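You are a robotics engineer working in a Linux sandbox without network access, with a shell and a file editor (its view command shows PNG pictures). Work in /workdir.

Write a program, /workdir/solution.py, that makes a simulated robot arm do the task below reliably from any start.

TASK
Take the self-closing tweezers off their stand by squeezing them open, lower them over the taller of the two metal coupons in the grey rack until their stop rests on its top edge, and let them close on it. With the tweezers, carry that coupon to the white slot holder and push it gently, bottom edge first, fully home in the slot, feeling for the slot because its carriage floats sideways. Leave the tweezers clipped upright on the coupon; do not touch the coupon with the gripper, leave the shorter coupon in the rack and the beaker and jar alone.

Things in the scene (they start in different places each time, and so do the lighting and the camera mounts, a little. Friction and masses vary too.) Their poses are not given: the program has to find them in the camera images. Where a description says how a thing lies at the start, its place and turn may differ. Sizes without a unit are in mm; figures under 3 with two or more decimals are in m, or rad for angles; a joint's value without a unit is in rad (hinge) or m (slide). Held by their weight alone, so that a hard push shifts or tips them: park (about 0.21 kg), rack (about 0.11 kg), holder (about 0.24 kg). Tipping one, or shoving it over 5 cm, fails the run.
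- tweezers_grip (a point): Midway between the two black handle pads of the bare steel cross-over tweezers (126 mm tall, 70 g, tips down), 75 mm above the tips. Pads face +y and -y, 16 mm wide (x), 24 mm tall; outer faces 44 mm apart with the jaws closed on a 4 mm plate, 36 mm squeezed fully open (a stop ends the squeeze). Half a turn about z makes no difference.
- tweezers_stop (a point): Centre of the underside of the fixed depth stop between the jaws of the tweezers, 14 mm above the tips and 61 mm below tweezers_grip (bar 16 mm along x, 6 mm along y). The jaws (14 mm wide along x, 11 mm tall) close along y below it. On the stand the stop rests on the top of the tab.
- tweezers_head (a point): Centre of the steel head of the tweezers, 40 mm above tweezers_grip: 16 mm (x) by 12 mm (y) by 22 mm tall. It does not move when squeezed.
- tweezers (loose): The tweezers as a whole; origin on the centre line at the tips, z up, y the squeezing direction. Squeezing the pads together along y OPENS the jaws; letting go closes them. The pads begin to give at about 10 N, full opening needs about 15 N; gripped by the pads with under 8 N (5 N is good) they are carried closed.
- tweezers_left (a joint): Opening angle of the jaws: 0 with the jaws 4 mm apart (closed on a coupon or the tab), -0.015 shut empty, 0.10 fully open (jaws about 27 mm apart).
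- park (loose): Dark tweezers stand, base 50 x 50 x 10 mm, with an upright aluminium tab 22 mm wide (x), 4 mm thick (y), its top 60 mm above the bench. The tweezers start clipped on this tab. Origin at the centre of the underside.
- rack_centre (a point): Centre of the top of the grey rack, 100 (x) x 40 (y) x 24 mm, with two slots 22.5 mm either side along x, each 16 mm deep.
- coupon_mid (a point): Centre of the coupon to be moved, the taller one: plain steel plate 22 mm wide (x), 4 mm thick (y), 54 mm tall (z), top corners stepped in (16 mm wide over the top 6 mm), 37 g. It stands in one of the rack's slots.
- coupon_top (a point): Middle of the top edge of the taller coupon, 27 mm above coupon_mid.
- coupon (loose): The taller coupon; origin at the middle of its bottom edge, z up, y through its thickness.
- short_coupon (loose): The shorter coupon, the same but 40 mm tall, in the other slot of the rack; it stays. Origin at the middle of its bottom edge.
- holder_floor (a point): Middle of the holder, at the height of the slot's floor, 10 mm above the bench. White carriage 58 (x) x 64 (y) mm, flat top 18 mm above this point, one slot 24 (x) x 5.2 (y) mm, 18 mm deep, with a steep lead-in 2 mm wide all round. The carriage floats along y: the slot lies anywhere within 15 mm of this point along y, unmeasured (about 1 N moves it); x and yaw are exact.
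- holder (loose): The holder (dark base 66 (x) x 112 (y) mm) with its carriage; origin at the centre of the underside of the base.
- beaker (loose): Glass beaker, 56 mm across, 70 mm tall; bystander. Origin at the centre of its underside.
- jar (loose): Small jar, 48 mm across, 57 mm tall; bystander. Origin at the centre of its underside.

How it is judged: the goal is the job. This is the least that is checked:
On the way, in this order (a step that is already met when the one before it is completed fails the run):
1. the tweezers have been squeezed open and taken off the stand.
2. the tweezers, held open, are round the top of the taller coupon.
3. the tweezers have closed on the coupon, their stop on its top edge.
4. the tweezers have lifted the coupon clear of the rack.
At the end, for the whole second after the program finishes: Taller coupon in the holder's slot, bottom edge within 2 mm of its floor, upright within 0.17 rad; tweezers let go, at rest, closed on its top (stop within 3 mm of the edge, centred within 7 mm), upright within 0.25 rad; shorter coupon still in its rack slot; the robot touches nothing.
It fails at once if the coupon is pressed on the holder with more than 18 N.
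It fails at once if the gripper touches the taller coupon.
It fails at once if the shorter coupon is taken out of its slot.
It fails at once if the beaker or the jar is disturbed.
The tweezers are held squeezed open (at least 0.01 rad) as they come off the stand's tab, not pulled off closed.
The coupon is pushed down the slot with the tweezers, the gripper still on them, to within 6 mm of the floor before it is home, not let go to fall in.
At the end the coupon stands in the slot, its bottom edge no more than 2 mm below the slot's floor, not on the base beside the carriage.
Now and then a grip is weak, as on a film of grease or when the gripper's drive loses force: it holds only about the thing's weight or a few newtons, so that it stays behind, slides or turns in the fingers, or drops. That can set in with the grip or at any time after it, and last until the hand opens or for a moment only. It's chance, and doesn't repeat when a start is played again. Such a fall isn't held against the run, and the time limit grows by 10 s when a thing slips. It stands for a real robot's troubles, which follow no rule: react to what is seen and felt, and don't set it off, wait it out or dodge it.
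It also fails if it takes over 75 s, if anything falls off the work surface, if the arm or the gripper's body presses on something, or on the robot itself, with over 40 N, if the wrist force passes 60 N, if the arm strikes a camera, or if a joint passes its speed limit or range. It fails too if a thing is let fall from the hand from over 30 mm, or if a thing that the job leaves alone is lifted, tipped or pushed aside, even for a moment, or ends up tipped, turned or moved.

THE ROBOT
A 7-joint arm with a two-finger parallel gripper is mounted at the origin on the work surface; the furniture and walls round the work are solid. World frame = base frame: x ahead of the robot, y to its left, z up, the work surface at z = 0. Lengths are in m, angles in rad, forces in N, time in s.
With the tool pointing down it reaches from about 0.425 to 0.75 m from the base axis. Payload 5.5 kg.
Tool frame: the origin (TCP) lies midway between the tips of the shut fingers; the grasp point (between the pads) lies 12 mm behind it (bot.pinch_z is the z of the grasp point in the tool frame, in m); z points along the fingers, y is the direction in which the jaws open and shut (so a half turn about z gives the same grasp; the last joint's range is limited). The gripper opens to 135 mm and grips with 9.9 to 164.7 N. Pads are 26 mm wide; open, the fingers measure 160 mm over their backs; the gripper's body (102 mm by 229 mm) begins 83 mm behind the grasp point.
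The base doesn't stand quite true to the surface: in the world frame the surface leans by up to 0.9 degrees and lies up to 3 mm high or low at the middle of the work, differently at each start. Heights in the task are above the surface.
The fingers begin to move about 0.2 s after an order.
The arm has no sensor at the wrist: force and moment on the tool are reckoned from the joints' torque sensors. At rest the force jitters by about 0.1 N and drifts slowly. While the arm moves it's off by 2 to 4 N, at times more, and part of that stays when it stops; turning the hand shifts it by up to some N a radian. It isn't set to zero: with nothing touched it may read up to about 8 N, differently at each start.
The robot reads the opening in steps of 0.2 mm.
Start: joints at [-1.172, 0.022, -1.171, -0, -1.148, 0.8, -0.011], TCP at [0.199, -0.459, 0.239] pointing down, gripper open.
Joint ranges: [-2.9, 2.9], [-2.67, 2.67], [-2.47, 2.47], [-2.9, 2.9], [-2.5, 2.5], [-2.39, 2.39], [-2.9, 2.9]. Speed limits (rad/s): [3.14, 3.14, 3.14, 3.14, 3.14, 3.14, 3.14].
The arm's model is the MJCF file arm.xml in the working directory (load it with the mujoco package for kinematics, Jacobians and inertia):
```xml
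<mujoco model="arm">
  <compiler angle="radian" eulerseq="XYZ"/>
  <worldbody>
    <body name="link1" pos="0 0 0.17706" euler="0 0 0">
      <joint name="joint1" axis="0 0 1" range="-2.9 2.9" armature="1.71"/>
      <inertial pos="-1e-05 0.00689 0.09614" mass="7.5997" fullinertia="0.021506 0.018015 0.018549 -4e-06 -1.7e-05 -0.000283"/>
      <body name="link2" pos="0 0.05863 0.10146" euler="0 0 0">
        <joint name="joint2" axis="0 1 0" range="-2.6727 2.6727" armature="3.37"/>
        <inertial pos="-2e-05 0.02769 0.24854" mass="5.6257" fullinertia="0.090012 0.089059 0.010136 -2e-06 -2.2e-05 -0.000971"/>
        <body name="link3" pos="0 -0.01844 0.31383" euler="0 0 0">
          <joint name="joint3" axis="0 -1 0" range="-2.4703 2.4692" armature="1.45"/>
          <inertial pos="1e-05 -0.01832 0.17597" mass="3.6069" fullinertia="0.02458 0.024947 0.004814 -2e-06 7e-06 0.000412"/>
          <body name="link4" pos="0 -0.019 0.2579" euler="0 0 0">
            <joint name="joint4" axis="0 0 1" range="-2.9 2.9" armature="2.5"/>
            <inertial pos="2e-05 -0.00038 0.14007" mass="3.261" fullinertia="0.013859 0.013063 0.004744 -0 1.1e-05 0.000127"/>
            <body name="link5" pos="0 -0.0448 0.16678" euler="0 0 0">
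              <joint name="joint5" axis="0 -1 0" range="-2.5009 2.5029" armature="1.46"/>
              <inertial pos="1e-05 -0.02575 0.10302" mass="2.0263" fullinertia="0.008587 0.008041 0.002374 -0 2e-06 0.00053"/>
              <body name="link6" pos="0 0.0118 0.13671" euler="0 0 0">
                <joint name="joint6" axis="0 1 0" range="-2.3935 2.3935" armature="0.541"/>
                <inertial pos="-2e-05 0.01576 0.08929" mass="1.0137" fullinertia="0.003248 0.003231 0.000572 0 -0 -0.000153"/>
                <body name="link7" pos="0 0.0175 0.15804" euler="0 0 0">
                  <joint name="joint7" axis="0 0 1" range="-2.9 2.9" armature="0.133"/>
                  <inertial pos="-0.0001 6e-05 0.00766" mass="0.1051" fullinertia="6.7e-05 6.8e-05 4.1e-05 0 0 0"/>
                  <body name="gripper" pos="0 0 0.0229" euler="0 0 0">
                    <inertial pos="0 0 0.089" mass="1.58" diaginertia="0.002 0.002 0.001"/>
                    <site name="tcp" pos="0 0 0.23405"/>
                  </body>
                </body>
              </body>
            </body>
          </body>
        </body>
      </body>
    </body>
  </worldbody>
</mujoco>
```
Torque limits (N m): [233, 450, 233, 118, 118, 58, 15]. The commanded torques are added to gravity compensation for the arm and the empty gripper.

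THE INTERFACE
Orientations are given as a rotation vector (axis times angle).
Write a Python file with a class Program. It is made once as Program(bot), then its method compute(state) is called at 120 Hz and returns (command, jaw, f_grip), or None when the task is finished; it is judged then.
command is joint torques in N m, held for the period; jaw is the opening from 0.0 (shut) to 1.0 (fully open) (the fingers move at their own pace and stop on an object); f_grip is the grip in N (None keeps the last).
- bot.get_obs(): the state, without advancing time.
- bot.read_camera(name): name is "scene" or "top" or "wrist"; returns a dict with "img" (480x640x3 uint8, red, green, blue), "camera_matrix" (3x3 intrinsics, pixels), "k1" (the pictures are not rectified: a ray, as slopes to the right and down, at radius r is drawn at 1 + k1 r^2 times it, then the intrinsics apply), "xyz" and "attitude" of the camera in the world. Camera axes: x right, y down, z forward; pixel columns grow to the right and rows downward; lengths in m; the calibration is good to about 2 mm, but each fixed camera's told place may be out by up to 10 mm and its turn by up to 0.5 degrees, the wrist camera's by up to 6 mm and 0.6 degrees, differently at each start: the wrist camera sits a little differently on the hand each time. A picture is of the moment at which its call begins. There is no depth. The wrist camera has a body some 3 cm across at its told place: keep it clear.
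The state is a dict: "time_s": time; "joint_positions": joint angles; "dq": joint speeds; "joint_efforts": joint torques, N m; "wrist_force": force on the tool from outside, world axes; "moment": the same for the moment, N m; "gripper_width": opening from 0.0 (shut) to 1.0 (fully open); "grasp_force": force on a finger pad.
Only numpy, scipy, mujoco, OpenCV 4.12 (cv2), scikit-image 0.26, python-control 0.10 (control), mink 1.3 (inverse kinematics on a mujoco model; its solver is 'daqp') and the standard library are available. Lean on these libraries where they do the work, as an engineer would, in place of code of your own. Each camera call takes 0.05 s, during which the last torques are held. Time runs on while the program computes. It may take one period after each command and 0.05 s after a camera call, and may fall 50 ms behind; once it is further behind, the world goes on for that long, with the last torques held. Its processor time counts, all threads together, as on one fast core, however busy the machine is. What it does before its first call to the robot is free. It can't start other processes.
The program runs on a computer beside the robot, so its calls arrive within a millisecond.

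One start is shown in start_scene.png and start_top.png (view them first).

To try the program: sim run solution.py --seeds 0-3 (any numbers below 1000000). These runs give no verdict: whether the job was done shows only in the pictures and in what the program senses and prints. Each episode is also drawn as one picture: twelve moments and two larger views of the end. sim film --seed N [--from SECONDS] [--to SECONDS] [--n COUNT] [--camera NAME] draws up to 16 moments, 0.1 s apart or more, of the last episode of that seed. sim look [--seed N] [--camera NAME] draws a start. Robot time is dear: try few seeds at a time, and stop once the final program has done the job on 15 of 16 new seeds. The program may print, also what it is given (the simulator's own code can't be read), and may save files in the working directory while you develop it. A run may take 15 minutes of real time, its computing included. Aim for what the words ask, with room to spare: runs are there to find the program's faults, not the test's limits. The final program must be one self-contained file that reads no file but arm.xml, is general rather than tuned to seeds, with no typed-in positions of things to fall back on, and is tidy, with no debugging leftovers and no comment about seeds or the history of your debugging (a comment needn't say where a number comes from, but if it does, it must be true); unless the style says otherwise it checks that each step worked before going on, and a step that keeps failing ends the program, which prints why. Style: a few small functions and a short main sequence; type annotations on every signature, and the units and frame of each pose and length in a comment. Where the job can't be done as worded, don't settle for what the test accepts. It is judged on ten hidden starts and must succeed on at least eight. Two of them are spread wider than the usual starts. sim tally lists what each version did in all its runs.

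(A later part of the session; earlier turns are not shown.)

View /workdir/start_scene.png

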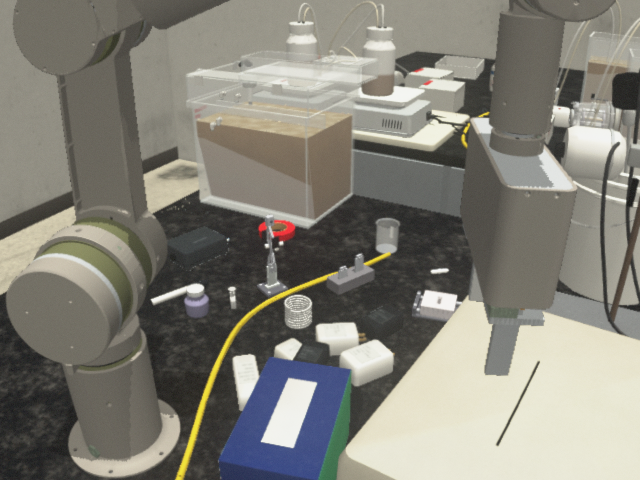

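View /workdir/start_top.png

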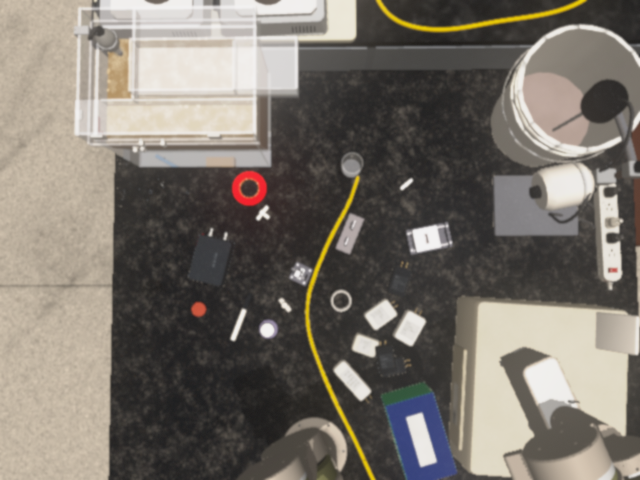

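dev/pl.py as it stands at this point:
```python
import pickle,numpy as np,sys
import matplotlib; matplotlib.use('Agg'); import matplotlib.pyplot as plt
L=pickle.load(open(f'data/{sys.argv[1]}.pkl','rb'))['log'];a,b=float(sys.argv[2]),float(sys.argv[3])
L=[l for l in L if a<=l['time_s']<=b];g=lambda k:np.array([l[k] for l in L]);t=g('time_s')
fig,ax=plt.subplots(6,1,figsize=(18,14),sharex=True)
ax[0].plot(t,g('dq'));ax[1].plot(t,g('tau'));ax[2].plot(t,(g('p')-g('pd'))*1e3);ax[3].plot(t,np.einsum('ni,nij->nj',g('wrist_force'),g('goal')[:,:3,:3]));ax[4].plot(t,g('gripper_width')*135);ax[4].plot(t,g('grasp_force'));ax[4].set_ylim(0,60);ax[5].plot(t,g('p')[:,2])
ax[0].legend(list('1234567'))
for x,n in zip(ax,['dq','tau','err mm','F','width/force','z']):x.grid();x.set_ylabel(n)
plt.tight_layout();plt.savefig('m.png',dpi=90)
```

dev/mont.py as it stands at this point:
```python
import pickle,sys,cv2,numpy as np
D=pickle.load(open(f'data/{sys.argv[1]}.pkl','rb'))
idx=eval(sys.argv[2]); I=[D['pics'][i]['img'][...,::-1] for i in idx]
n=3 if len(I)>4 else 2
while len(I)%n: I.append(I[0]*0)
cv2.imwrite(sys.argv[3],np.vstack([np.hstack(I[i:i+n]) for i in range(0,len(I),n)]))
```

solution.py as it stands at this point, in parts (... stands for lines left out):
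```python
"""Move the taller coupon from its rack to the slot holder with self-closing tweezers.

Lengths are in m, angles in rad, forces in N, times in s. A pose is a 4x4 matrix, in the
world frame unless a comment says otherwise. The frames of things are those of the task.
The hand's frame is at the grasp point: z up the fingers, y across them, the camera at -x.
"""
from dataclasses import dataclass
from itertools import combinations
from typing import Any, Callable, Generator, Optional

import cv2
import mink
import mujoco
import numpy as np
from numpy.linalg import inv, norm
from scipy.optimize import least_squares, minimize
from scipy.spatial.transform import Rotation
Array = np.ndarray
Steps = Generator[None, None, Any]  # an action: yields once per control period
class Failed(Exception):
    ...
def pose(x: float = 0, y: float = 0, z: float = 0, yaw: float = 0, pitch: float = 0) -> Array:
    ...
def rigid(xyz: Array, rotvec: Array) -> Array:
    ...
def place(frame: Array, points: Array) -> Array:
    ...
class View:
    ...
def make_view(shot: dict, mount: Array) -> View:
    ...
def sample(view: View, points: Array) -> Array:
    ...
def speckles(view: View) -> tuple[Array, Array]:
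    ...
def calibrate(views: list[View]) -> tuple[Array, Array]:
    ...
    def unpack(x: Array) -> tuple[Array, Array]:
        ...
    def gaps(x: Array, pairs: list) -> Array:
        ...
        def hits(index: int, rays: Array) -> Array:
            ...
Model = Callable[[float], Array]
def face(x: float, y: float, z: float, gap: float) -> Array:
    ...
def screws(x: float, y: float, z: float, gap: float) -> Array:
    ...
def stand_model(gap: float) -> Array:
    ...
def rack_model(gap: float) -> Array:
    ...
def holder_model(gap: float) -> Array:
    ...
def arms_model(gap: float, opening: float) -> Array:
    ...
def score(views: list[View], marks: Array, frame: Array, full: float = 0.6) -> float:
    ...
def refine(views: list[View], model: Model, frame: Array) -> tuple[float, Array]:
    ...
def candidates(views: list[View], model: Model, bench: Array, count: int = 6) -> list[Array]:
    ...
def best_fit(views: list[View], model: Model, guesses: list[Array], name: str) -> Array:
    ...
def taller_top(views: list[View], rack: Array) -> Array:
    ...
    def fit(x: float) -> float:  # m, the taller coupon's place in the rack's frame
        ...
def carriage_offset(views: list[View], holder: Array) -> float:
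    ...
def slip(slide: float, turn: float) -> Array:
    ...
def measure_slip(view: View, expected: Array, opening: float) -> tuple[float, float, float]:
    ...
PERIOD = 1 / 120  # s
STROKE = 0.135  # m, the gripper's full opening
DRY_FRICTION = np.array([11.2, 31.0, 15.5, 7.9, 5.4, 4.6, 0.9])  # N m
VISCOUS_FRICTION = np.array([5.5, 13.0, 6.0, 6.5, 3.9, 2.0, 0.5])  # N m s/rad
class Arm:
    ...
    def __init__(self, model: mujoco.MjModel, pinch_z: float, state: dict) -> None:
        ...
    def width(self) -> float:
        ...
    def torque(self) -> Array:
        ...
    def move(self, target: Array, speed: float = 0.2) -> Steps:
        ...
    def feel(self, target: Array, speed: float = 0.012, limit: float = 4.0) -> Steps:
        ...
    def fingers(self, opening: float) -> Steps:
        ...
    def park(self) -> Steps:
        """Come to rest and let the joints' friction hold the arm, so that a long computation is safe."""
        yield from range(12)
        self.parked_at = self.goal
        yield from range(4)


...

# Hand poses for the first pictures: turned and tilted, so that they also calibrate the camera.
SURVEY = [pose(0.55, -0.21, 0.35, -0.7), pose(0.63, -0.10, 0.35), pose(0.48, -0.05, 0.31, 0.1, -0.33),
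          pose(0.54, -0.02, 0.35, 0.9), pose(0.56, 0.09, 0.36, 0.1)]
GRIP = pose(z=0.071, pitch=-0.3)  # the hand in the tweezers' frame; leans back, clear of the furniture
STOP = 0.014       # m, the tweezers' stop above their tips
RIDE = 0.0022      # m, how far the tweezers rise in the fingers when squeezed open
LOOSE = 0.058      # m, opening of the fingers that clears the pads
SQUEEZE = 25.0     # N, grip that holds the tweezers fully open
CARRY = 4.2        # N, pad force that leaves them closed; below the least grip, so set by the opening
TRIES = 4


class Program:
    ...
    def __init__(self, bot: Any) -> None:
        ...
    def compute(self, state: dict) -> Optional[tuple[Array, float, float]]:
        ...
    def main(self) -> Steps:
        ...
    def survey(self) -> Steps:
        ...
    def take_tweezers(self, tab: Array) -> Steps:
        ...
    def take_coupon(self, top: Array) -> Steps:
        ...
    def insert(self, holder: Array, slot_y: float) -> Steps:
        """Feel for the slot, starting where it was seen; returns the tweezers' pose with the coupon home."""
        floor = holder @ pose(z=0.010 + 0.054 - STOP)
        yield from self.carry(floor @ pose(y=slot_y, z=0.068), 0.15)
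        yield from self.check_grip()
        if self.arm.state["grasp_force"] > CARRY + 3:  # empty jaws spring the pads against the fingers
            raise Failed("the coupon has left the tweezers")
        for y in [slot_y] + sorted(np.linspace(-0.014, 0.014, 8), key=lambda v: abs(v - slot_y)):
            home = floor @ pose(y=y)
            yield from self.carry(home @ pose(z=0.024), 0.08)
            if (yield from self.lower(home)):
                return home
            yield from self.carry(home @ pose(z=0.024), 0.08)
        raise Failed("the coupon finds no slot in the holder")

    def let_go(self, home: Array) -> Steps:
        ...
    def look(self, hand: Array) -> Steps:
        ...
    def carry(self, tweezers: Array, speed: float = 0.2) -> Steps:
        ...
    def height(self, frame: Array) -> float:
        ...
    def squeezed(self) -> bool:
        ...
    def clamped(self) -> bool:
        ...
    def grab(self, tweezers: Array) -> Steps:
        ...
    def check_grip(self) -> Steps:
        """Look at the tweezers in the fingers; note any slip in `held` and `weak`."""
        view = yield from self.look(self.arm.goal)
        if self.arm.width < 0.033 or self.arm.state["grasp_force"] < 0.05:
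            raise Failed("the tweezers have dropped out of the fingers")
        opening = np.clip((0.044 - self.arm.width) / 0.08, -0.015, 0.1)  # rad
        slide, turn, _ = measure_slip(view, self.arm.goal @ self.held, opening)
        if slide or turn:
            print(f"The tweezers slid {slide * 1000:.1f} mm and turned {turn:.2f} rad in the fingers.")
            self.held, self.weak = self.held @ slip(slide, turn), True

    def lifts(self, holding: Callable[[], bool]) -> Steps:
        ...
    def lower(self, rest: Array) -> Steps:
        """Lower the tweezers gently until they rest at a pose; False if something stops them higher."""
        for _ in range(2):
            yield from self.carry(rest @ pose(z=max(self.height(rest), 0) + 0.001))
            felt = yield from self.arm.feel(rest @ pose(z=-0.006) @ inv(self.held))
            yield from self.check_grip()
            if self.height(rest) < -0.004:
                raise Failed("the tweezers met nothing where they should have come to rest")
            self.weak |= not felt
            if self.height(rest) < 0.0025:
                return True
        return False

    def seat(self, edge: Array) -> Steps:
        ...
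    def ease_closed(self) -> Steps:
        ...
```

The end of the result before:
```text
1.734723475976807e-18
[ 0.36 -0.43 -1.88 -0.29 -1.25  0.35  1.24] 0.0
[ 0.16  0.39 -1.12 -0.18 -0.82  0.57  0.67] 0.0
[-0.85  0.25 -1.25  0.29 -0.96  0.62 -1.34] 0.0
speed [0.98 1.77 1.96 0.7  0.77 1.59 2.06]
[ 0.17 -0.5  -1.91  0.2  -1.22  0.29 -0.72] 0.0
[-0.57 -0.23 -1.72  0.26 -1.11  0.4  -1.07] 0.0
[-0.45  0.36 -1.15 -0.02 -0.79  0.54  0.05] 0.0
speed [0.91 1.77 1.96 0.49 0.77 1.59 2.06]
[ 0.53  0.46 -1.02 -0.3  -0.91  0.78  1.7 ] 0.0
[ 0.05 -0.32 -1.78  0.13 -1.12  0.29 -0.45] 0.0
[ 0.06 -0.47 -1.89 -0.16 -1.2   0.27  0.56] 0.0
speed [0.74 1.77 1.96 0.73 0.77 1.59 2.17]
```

```bash
cd /workdir; sed -i 's/yield from range(12)/yield from repeat(None, 12)/; s/yield from range(4)/yield from repeat(None, 4)/; s/from itertools import combinations/from itertools import combinations, repeat/' solution.py; cat solution.py dev/logger.py > dev/v2.py; sim run dev/v2.py --seeds 116 ; python dev/pl.py r13 10 45; python dev/mont.py r13 "range(5,13)" m2.png
```

View /workdir/m.png

View /workdir/m2.png

```text
seed 116: ran (32.37 s, 1.3 s of it while the program computed)
  peaks (forces smoothed over 0.04 s; joint_speed as a share of its limit): {'wrist_N': 3.87, 'joint_speed': 0.66}
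  printed:
    t=21.2 lower True 0.09 F 24.92
    t=29.1 lower True -0.12 F 3.88
    Done: the coupon is home, with the tweezers standing on it.
    saved r13 slipfits [0.51 0.45 0.36 0.45 0.58 0.62 0.63]
seed 116 drawn, picture: /workdir/pics/film_17_116.png
1 run
```

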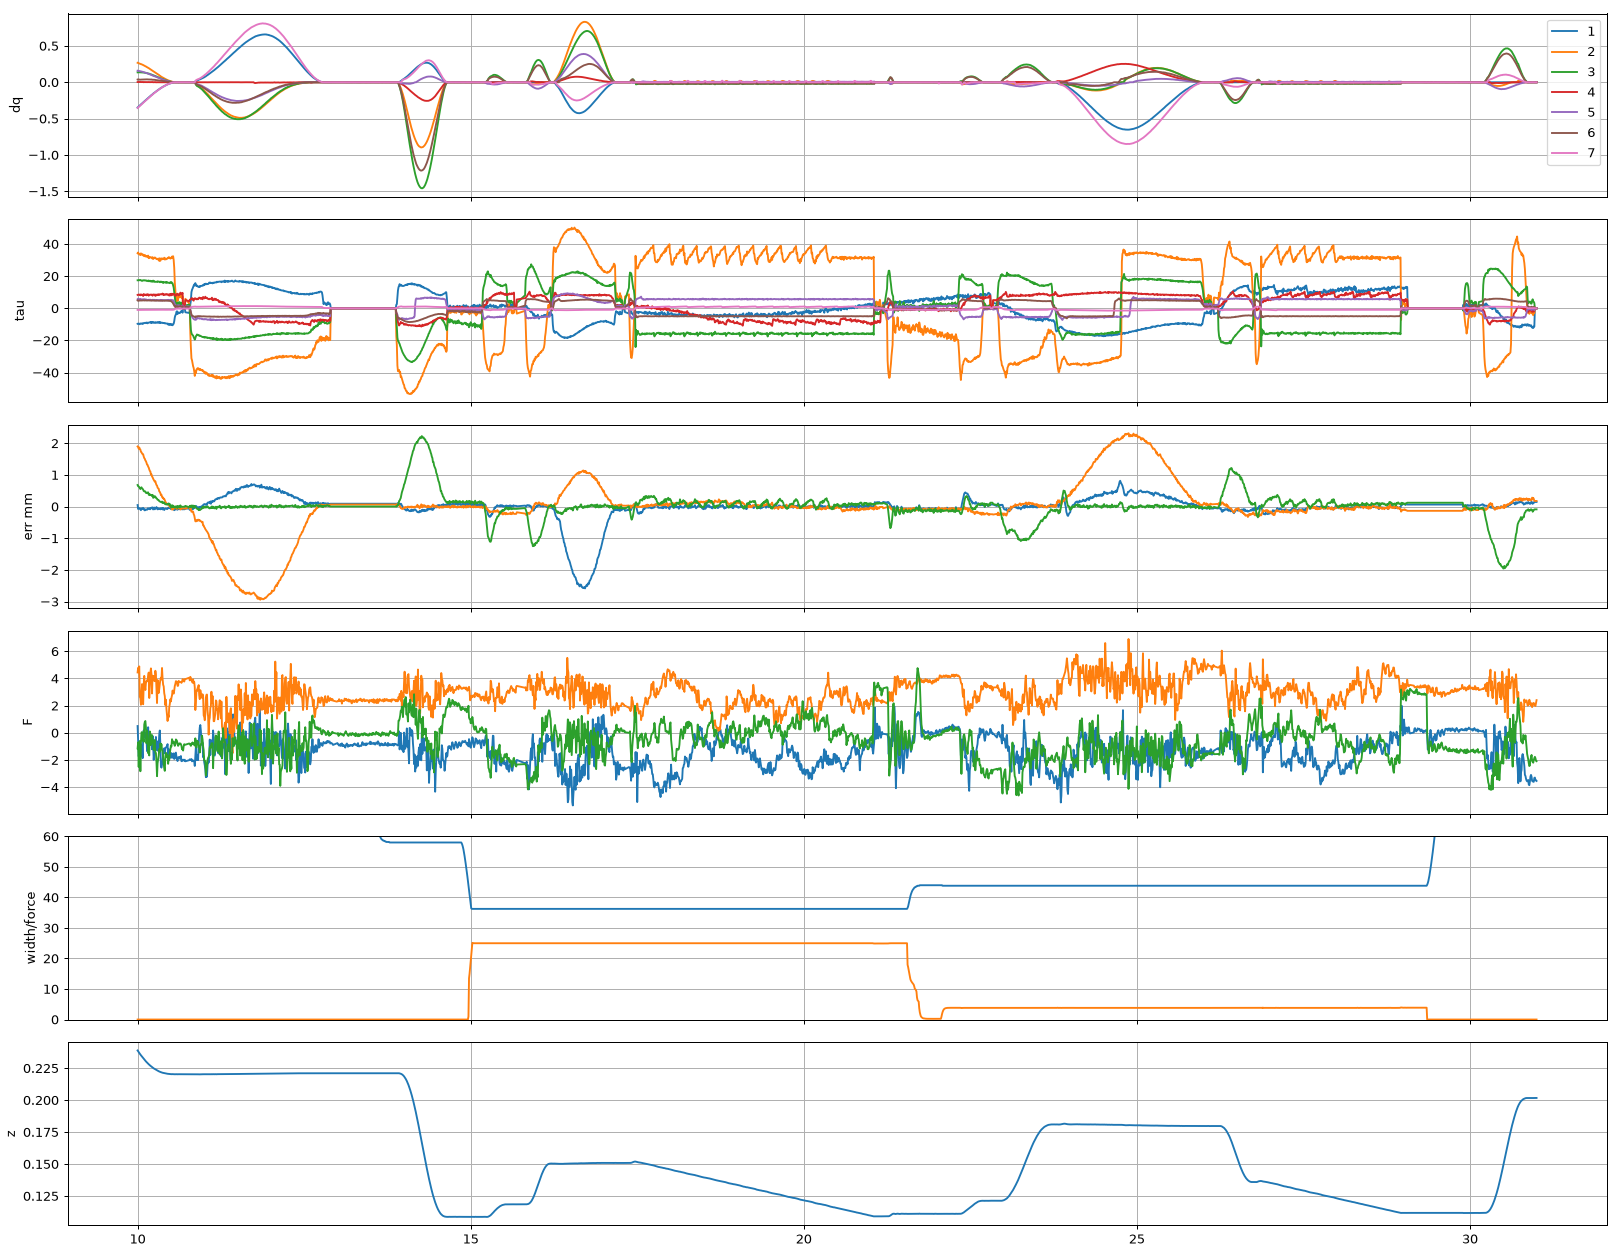

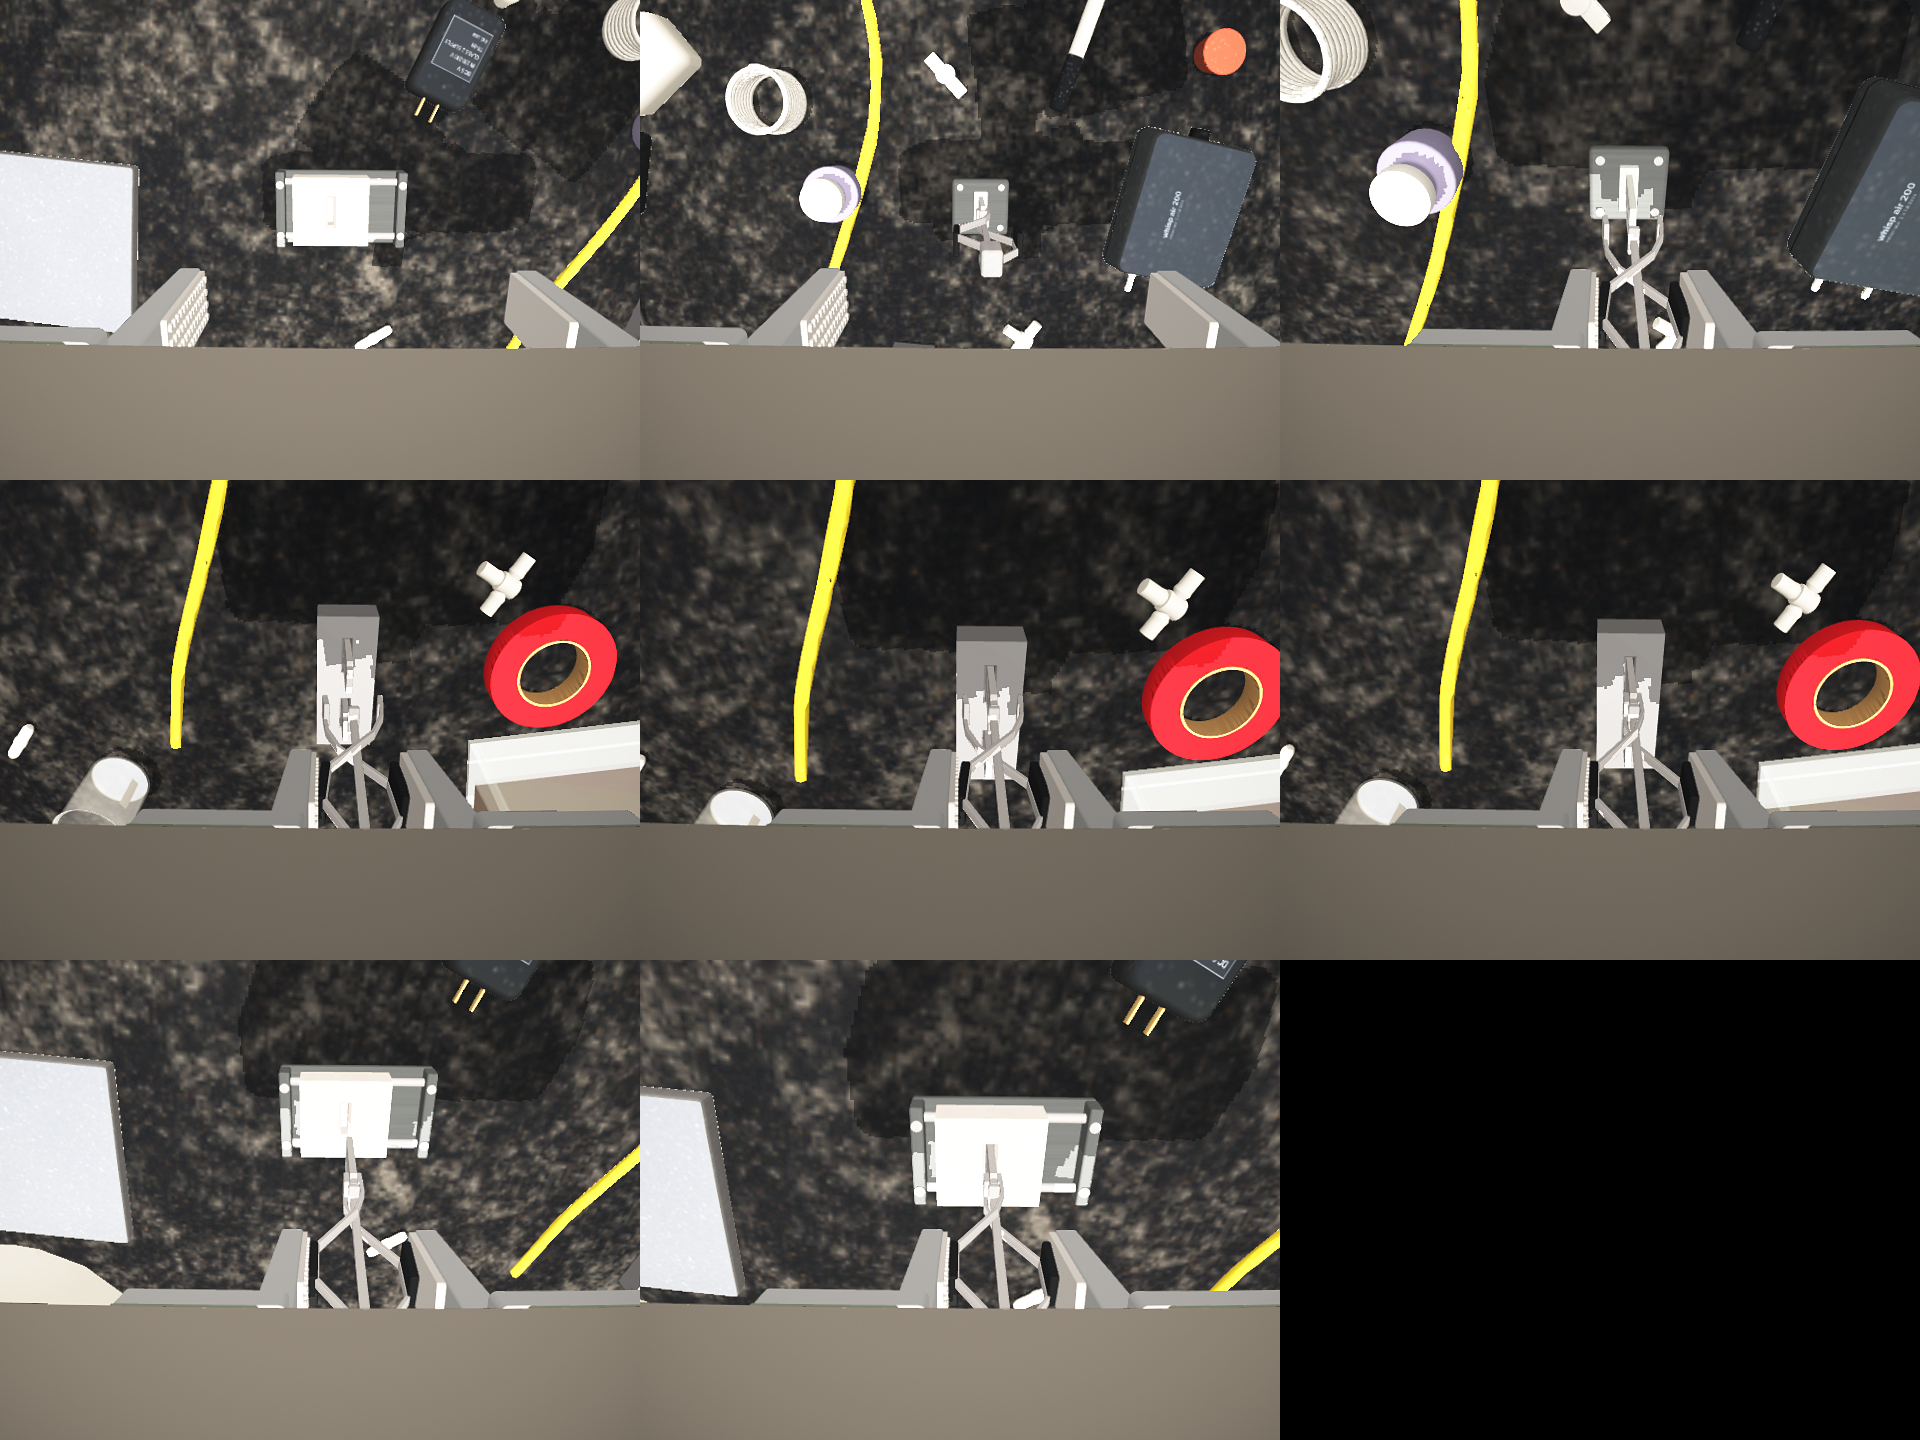

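```bash
cd /workdir; python - <<'E'
s=open('solution.py').read()
s=s.replace('''            yield from self.carry(rest @ pose(z=max(self.height(rest), 0) + 0.001))
''','''            yield from self.carry(rest @ pose(z=np.clip(self.height(rest) + 0.001, 0.001, APPROACH)), 0.08)
''')
s=s.replace('''            yield from self.carry(home @ pose(z=0.024), 0.08)
            if (yield from self.lower(home)):
                return home
            yield from self.carry(home @ pose(z=0.024), 0.08)
''','''            if (yield from self.lower(home)):
                return home
            yield from self.carry(home @ pose(z=APPROACH))
''')
s=s.replace("LOOSE = 0.058 ","APPROACH = 0.024   # m, height above a resting place from which to go by feel\nLOOSE = 0.058 ")
s=s.replace('''        if self.arm.width < 0.033 or self.arm.state["grasp_force"] < 0.05:
            raise Failed("the tweezers have dropped out of the fingers")
''','').replace('''        slide, turn, _ = measure_slip(view, self.arm.goal @ self.held, opening)
''','''        slide, turn, fit = measure_slip(view, self.arm.goal @ self.held, opening)
        if self.arm.width < 0.033 or (self.arm.state["grasp_force"] < 0.05 and fit < 0.35):
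            raise Failed("the tweezers have dropped out of the fingers")
''')
open('solution.py','w').write(s)
E
cat > dev/faultA.py <<'E'

# squeeze fails once; drive lost in the lift; drive lost in transit; left behind at the rack; slides in the carry
_Q=Program
class Program(_Q):
    done=();act=None;n=0
    def inject(s,st,r):
        t=st['time_s'];a=s.arm
        if s.act and a.opening>0.05: s.act=None
        def go(k,cond,j):
            if cond and k not in s.done and not s.act: s.done+=(k,);s.act=j;print(f't={t:.1f} INJECT',k)
        go('nosqueeze',a.opening==0,0.0439)
        go('lift',s.tag=='take_tweezers/lifts',0.0439)
        go('transit',s.tag=='take_coupon/carry/move',0.0447)
        go('behind',s.tag=='take_coupon/lifts' ,0.0443)
        if s.tag=='insert/carry/move' and s.n<40:
            s.n+=1
            if 20<=s.n<30: return r[0],r[1]+0.0003/STROKE,r[2]
        return (r[0],s.act/STROKE,r[2]) if s.act else r
E
cat > dev/faultB.py <<'E'

# first grip is turned and shifted; slot is believed to be 9 mm off
_Q=Program
class Program(_Q):
    first=True
    def grab(s,T):
        if s.first: s.first=False;T=T@inv(slip(0.005,0.12));print('INJECT slide 5 turn .12')
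        yield from _Q.grab(s,T)
    def insert(s,h,y):
        print('INJECT slot y',y);return (yield from _Q.insert(s,h,y-0.009*np.sign(y)))
E
cat solution.py dev/logger.py dev/faultA.py > dev/fa.py; cat solution.py dev/logger.py dev/faultB.py > dev/fb.py; sim run dev/fa.py --seeds 20; sim run dev/fb.py --seeds 21
```

```text
seed 20: ran (30.16 s, 1.5 s of it while the program computed)
  peaks (forces smoothed over 0.04 s; joint_speed as a share of its limit): {'wrist_N': 4.66, 'joint_speed': 0.66}
  printed:
    t=14.2 INJECT nosqueeze
    t=16.0 INJECT lift
    The tweezers slid 3.6 mm and turned -0.02 rad in the fingers.
    The tweezers slid -4.8 mm and turned -0.02 rad in the fingers.
    t=17.7 lower True -1.19 F 1.12
    The grip is weak: taking a fresh one.
    t=19.5 lower True 0.13 F 24.92
    t=20.6 INJECT transit
    The tweezers slid 3.6 mm and turned 0.00 rad in the fingers.
    t=23.9 lower True -1.22 F 7.46
    The grip is weak: taking a fresh one.
    The tweezers slid -1.2 mm and turned -0.34 rad in the fingers.
    Stopped: the tweezers met nothing where they should have come to rest.
    saved r14 slipfits [0.51 0.55 0.44 0.43 0.59 0.52 0.34 0.29]
seed 20 drawn, picture: /workdir/pics/film_18_20.png
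1 run
seed 21: ran (40.58 s, 1.54 s of it while the program computed)
  peaks (forces smoothed over 0.04 s; joint_speed as a share of its limit): {'wrist_N': 13.75, 'joint_speed': 0.66}
  printed:
    INJECT slide 5 turn .12
    The tweezers slid 4.2 mm and turned 0.11 rad in the fingers.
    t=16.5 lower True 0.86 F 24.99
    The grip is weak: taking a fresh one.
    t=18.5 lower True 0.03 F 24.92
    t=23.1 lower True -0.12 F 24.88
    INJECT slot y -0.0016999999999999169
    t=28.7 lower False 17.62 F 3.97
    t=30.0 lower False 17.62 F 3.96
    t=31.5 lower False 17.52 F 3.96
    t=33.0 lower False 17.52 F 3.92
    t=34.5 lower False 17.43 F 3.94
    t=37.2 lower True -0.42 F 3.97
    Stopped: the tweezers are not seen standing upright on the coupon.
    saved r15 slipfits [0.54 0.53 0.5  0.48 0.49 0.52 0.62 0.51 0.46 0.45 0.47 0.46 0.46 0.46 0.5  0.5  0.45 0.45 0.48 0.49]
seed 21 drawn, picture: /workdir/pics/film_19_21.png
1 run
```

```bash
cd /workdir; python dev/mont.py r14 "range(9,15)" m.png; python dev/mont.py r15 "[-5,-4,-3,-2,-1,-12]" m2.png; python -c "
import pickle
for n in (14,15):
  print([(x[0],[round(float(v),4) for v in x[3]]) for x in pickle.load(open(f'data/r{n}.pkl','rb'))['slips']][-4:])"; sim film --seed 20 --from 23.5 --to 26.5 --n 12 --camera wrist
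```

View /workdir/m.png

View /workdir/m2.png

```text
[(11, [0.0036, 0.0, 0.5881]), (12, [0.0, 0.0, 0.5223]), (13, [-0.0012, -0.34, 0.3403]), (14, [0.0, 0.0, 0.2942])]
[(23, [0.0, 0.0, 0.4467]), (24, [0.0, 0.0, 0.4457]), (25, [0.0, 0.0, 0.482]), (26, [0.0072, -0.17, 0.4918])]
picture: /workdir/pics/part_0_20.png
```

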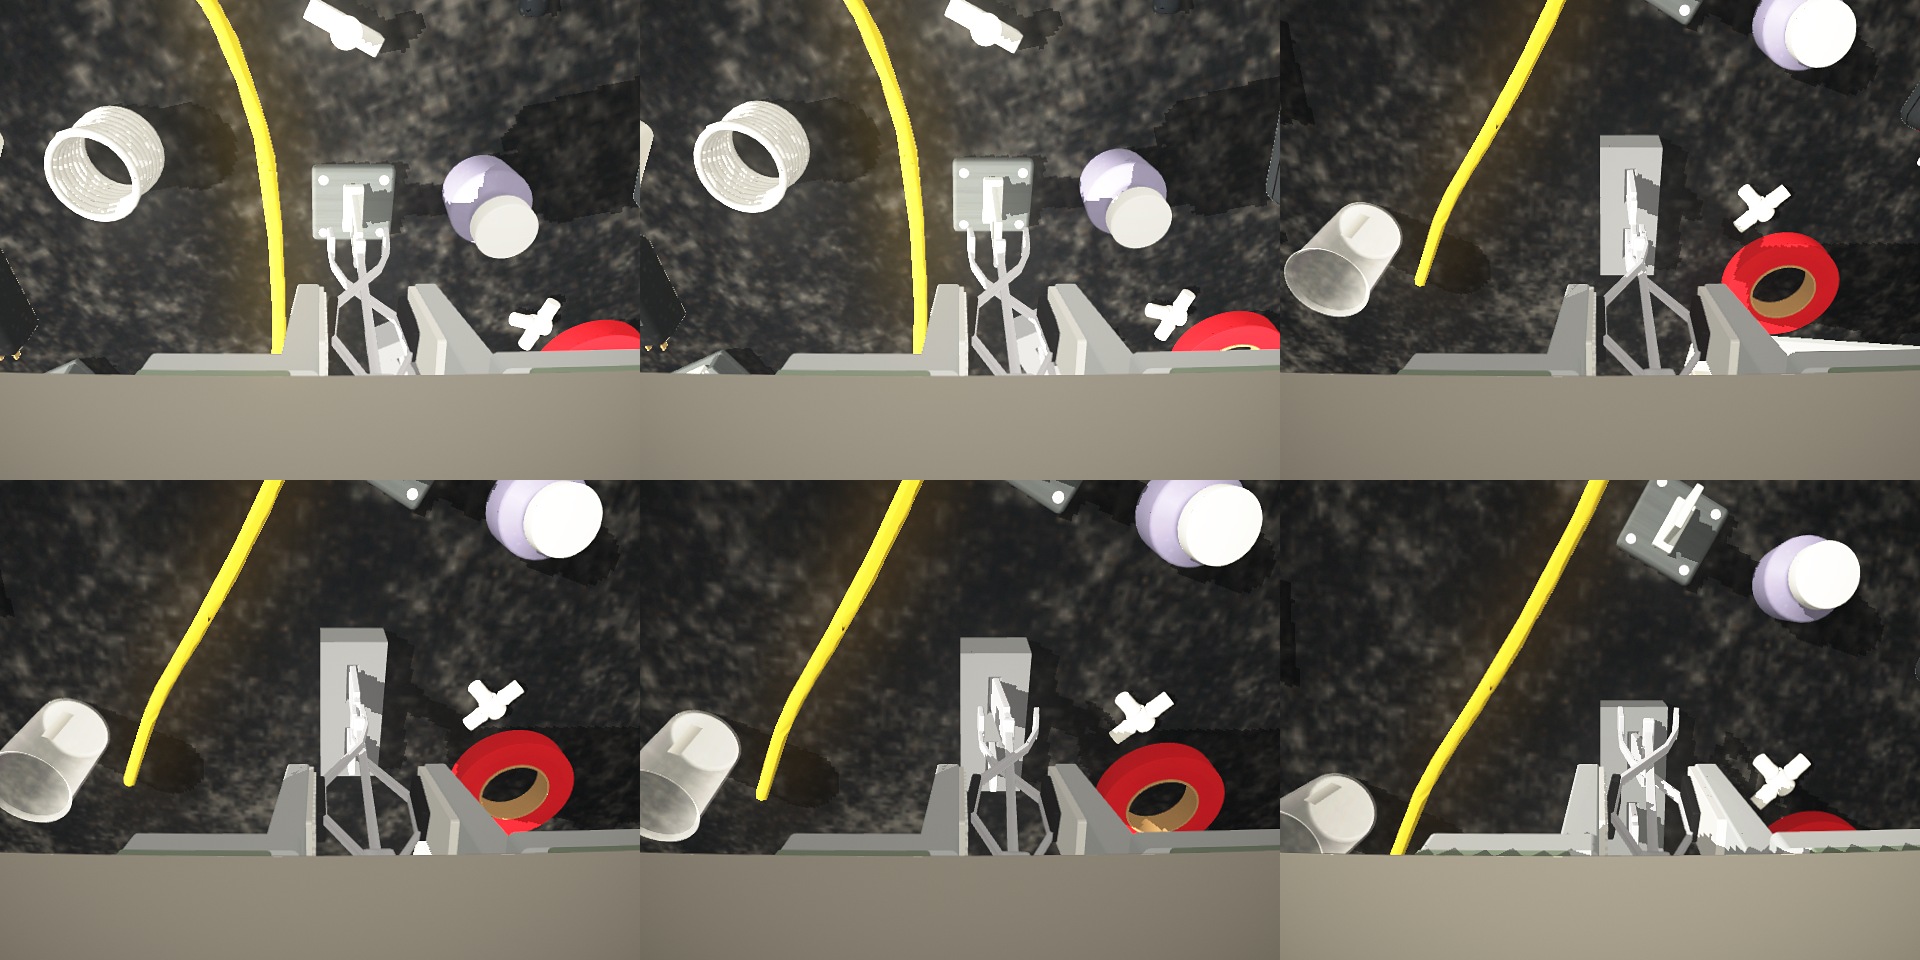

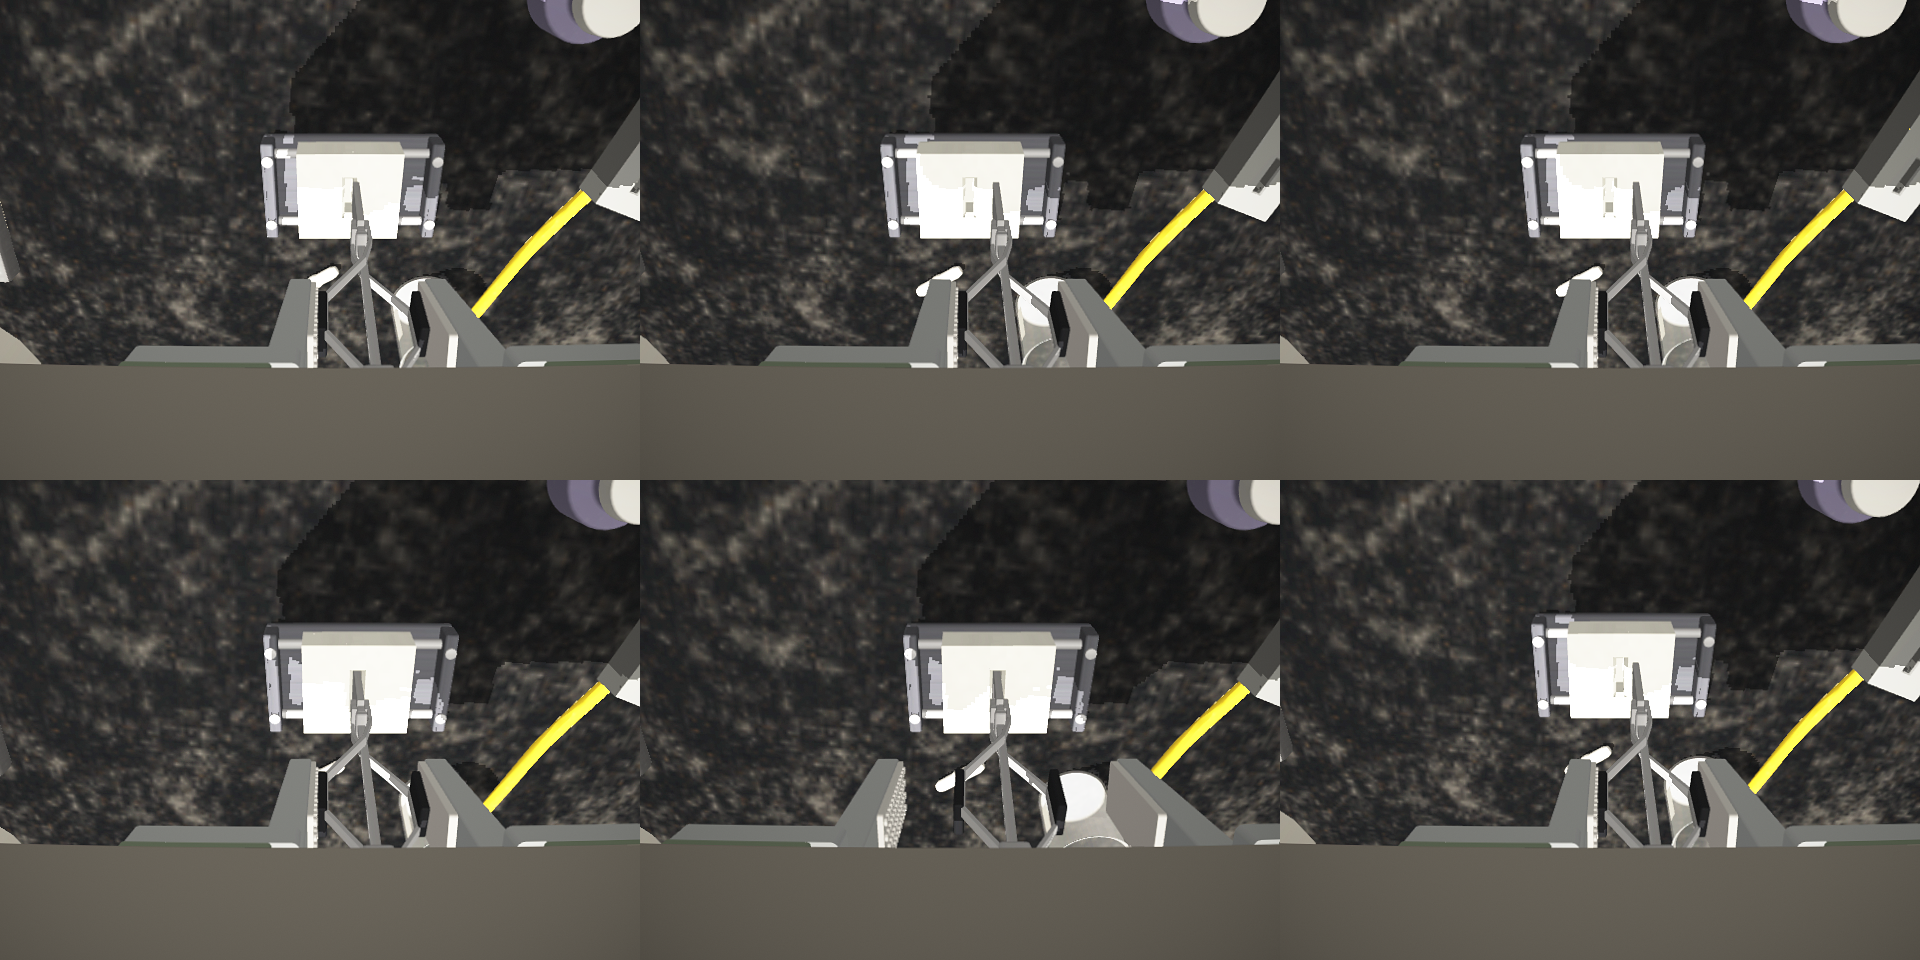

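```bash
cd /workdir; cat > dev/ov.py <<'E'
import sys,pickle;sys.path.insert(0,'.')
from solution import *
def px(v,P):
    l=place(inv(v.camera),P);s=l[...,:2]/l[...,2:];s=s*(1+v.k1*(s**2).sum(-1,keepdims=True));return s*v.matrix[0,0]+v.matrix[:2,2]
def tile(n,k,sl=None):
    D=pickle.load(open(f'data/r{n}.pkl','rb'));i,e,o,r=D['slips'][k];v=make_view(D['pics'][i],D['mount'])
    im=cv2.resize(D['pics'][i]['img'][190:390,300:430,::-1],None,fx=4.5,fy=4.5,interpolation=cv2.INTER_CUBIC)
    for p in px(v,place(e,arms_model(0,o)[:,0].reshape(-1,3))):cv2.circle(im,tuple(((p-[300,190]+.5)*4.5).astype(int).tolist()),2,(0,0,255),-1)
    return im
if __name__=='__main__':cv2.imwrite('m.png',np.vstack([np.hstack([tile(14,-2),tile(14,2),tile(13,0)]),np.hstack([tile(15,-1),tile(13,4),tile(14,-4)])]))
E
python dev/ov.py
```

View /workdir/m.png

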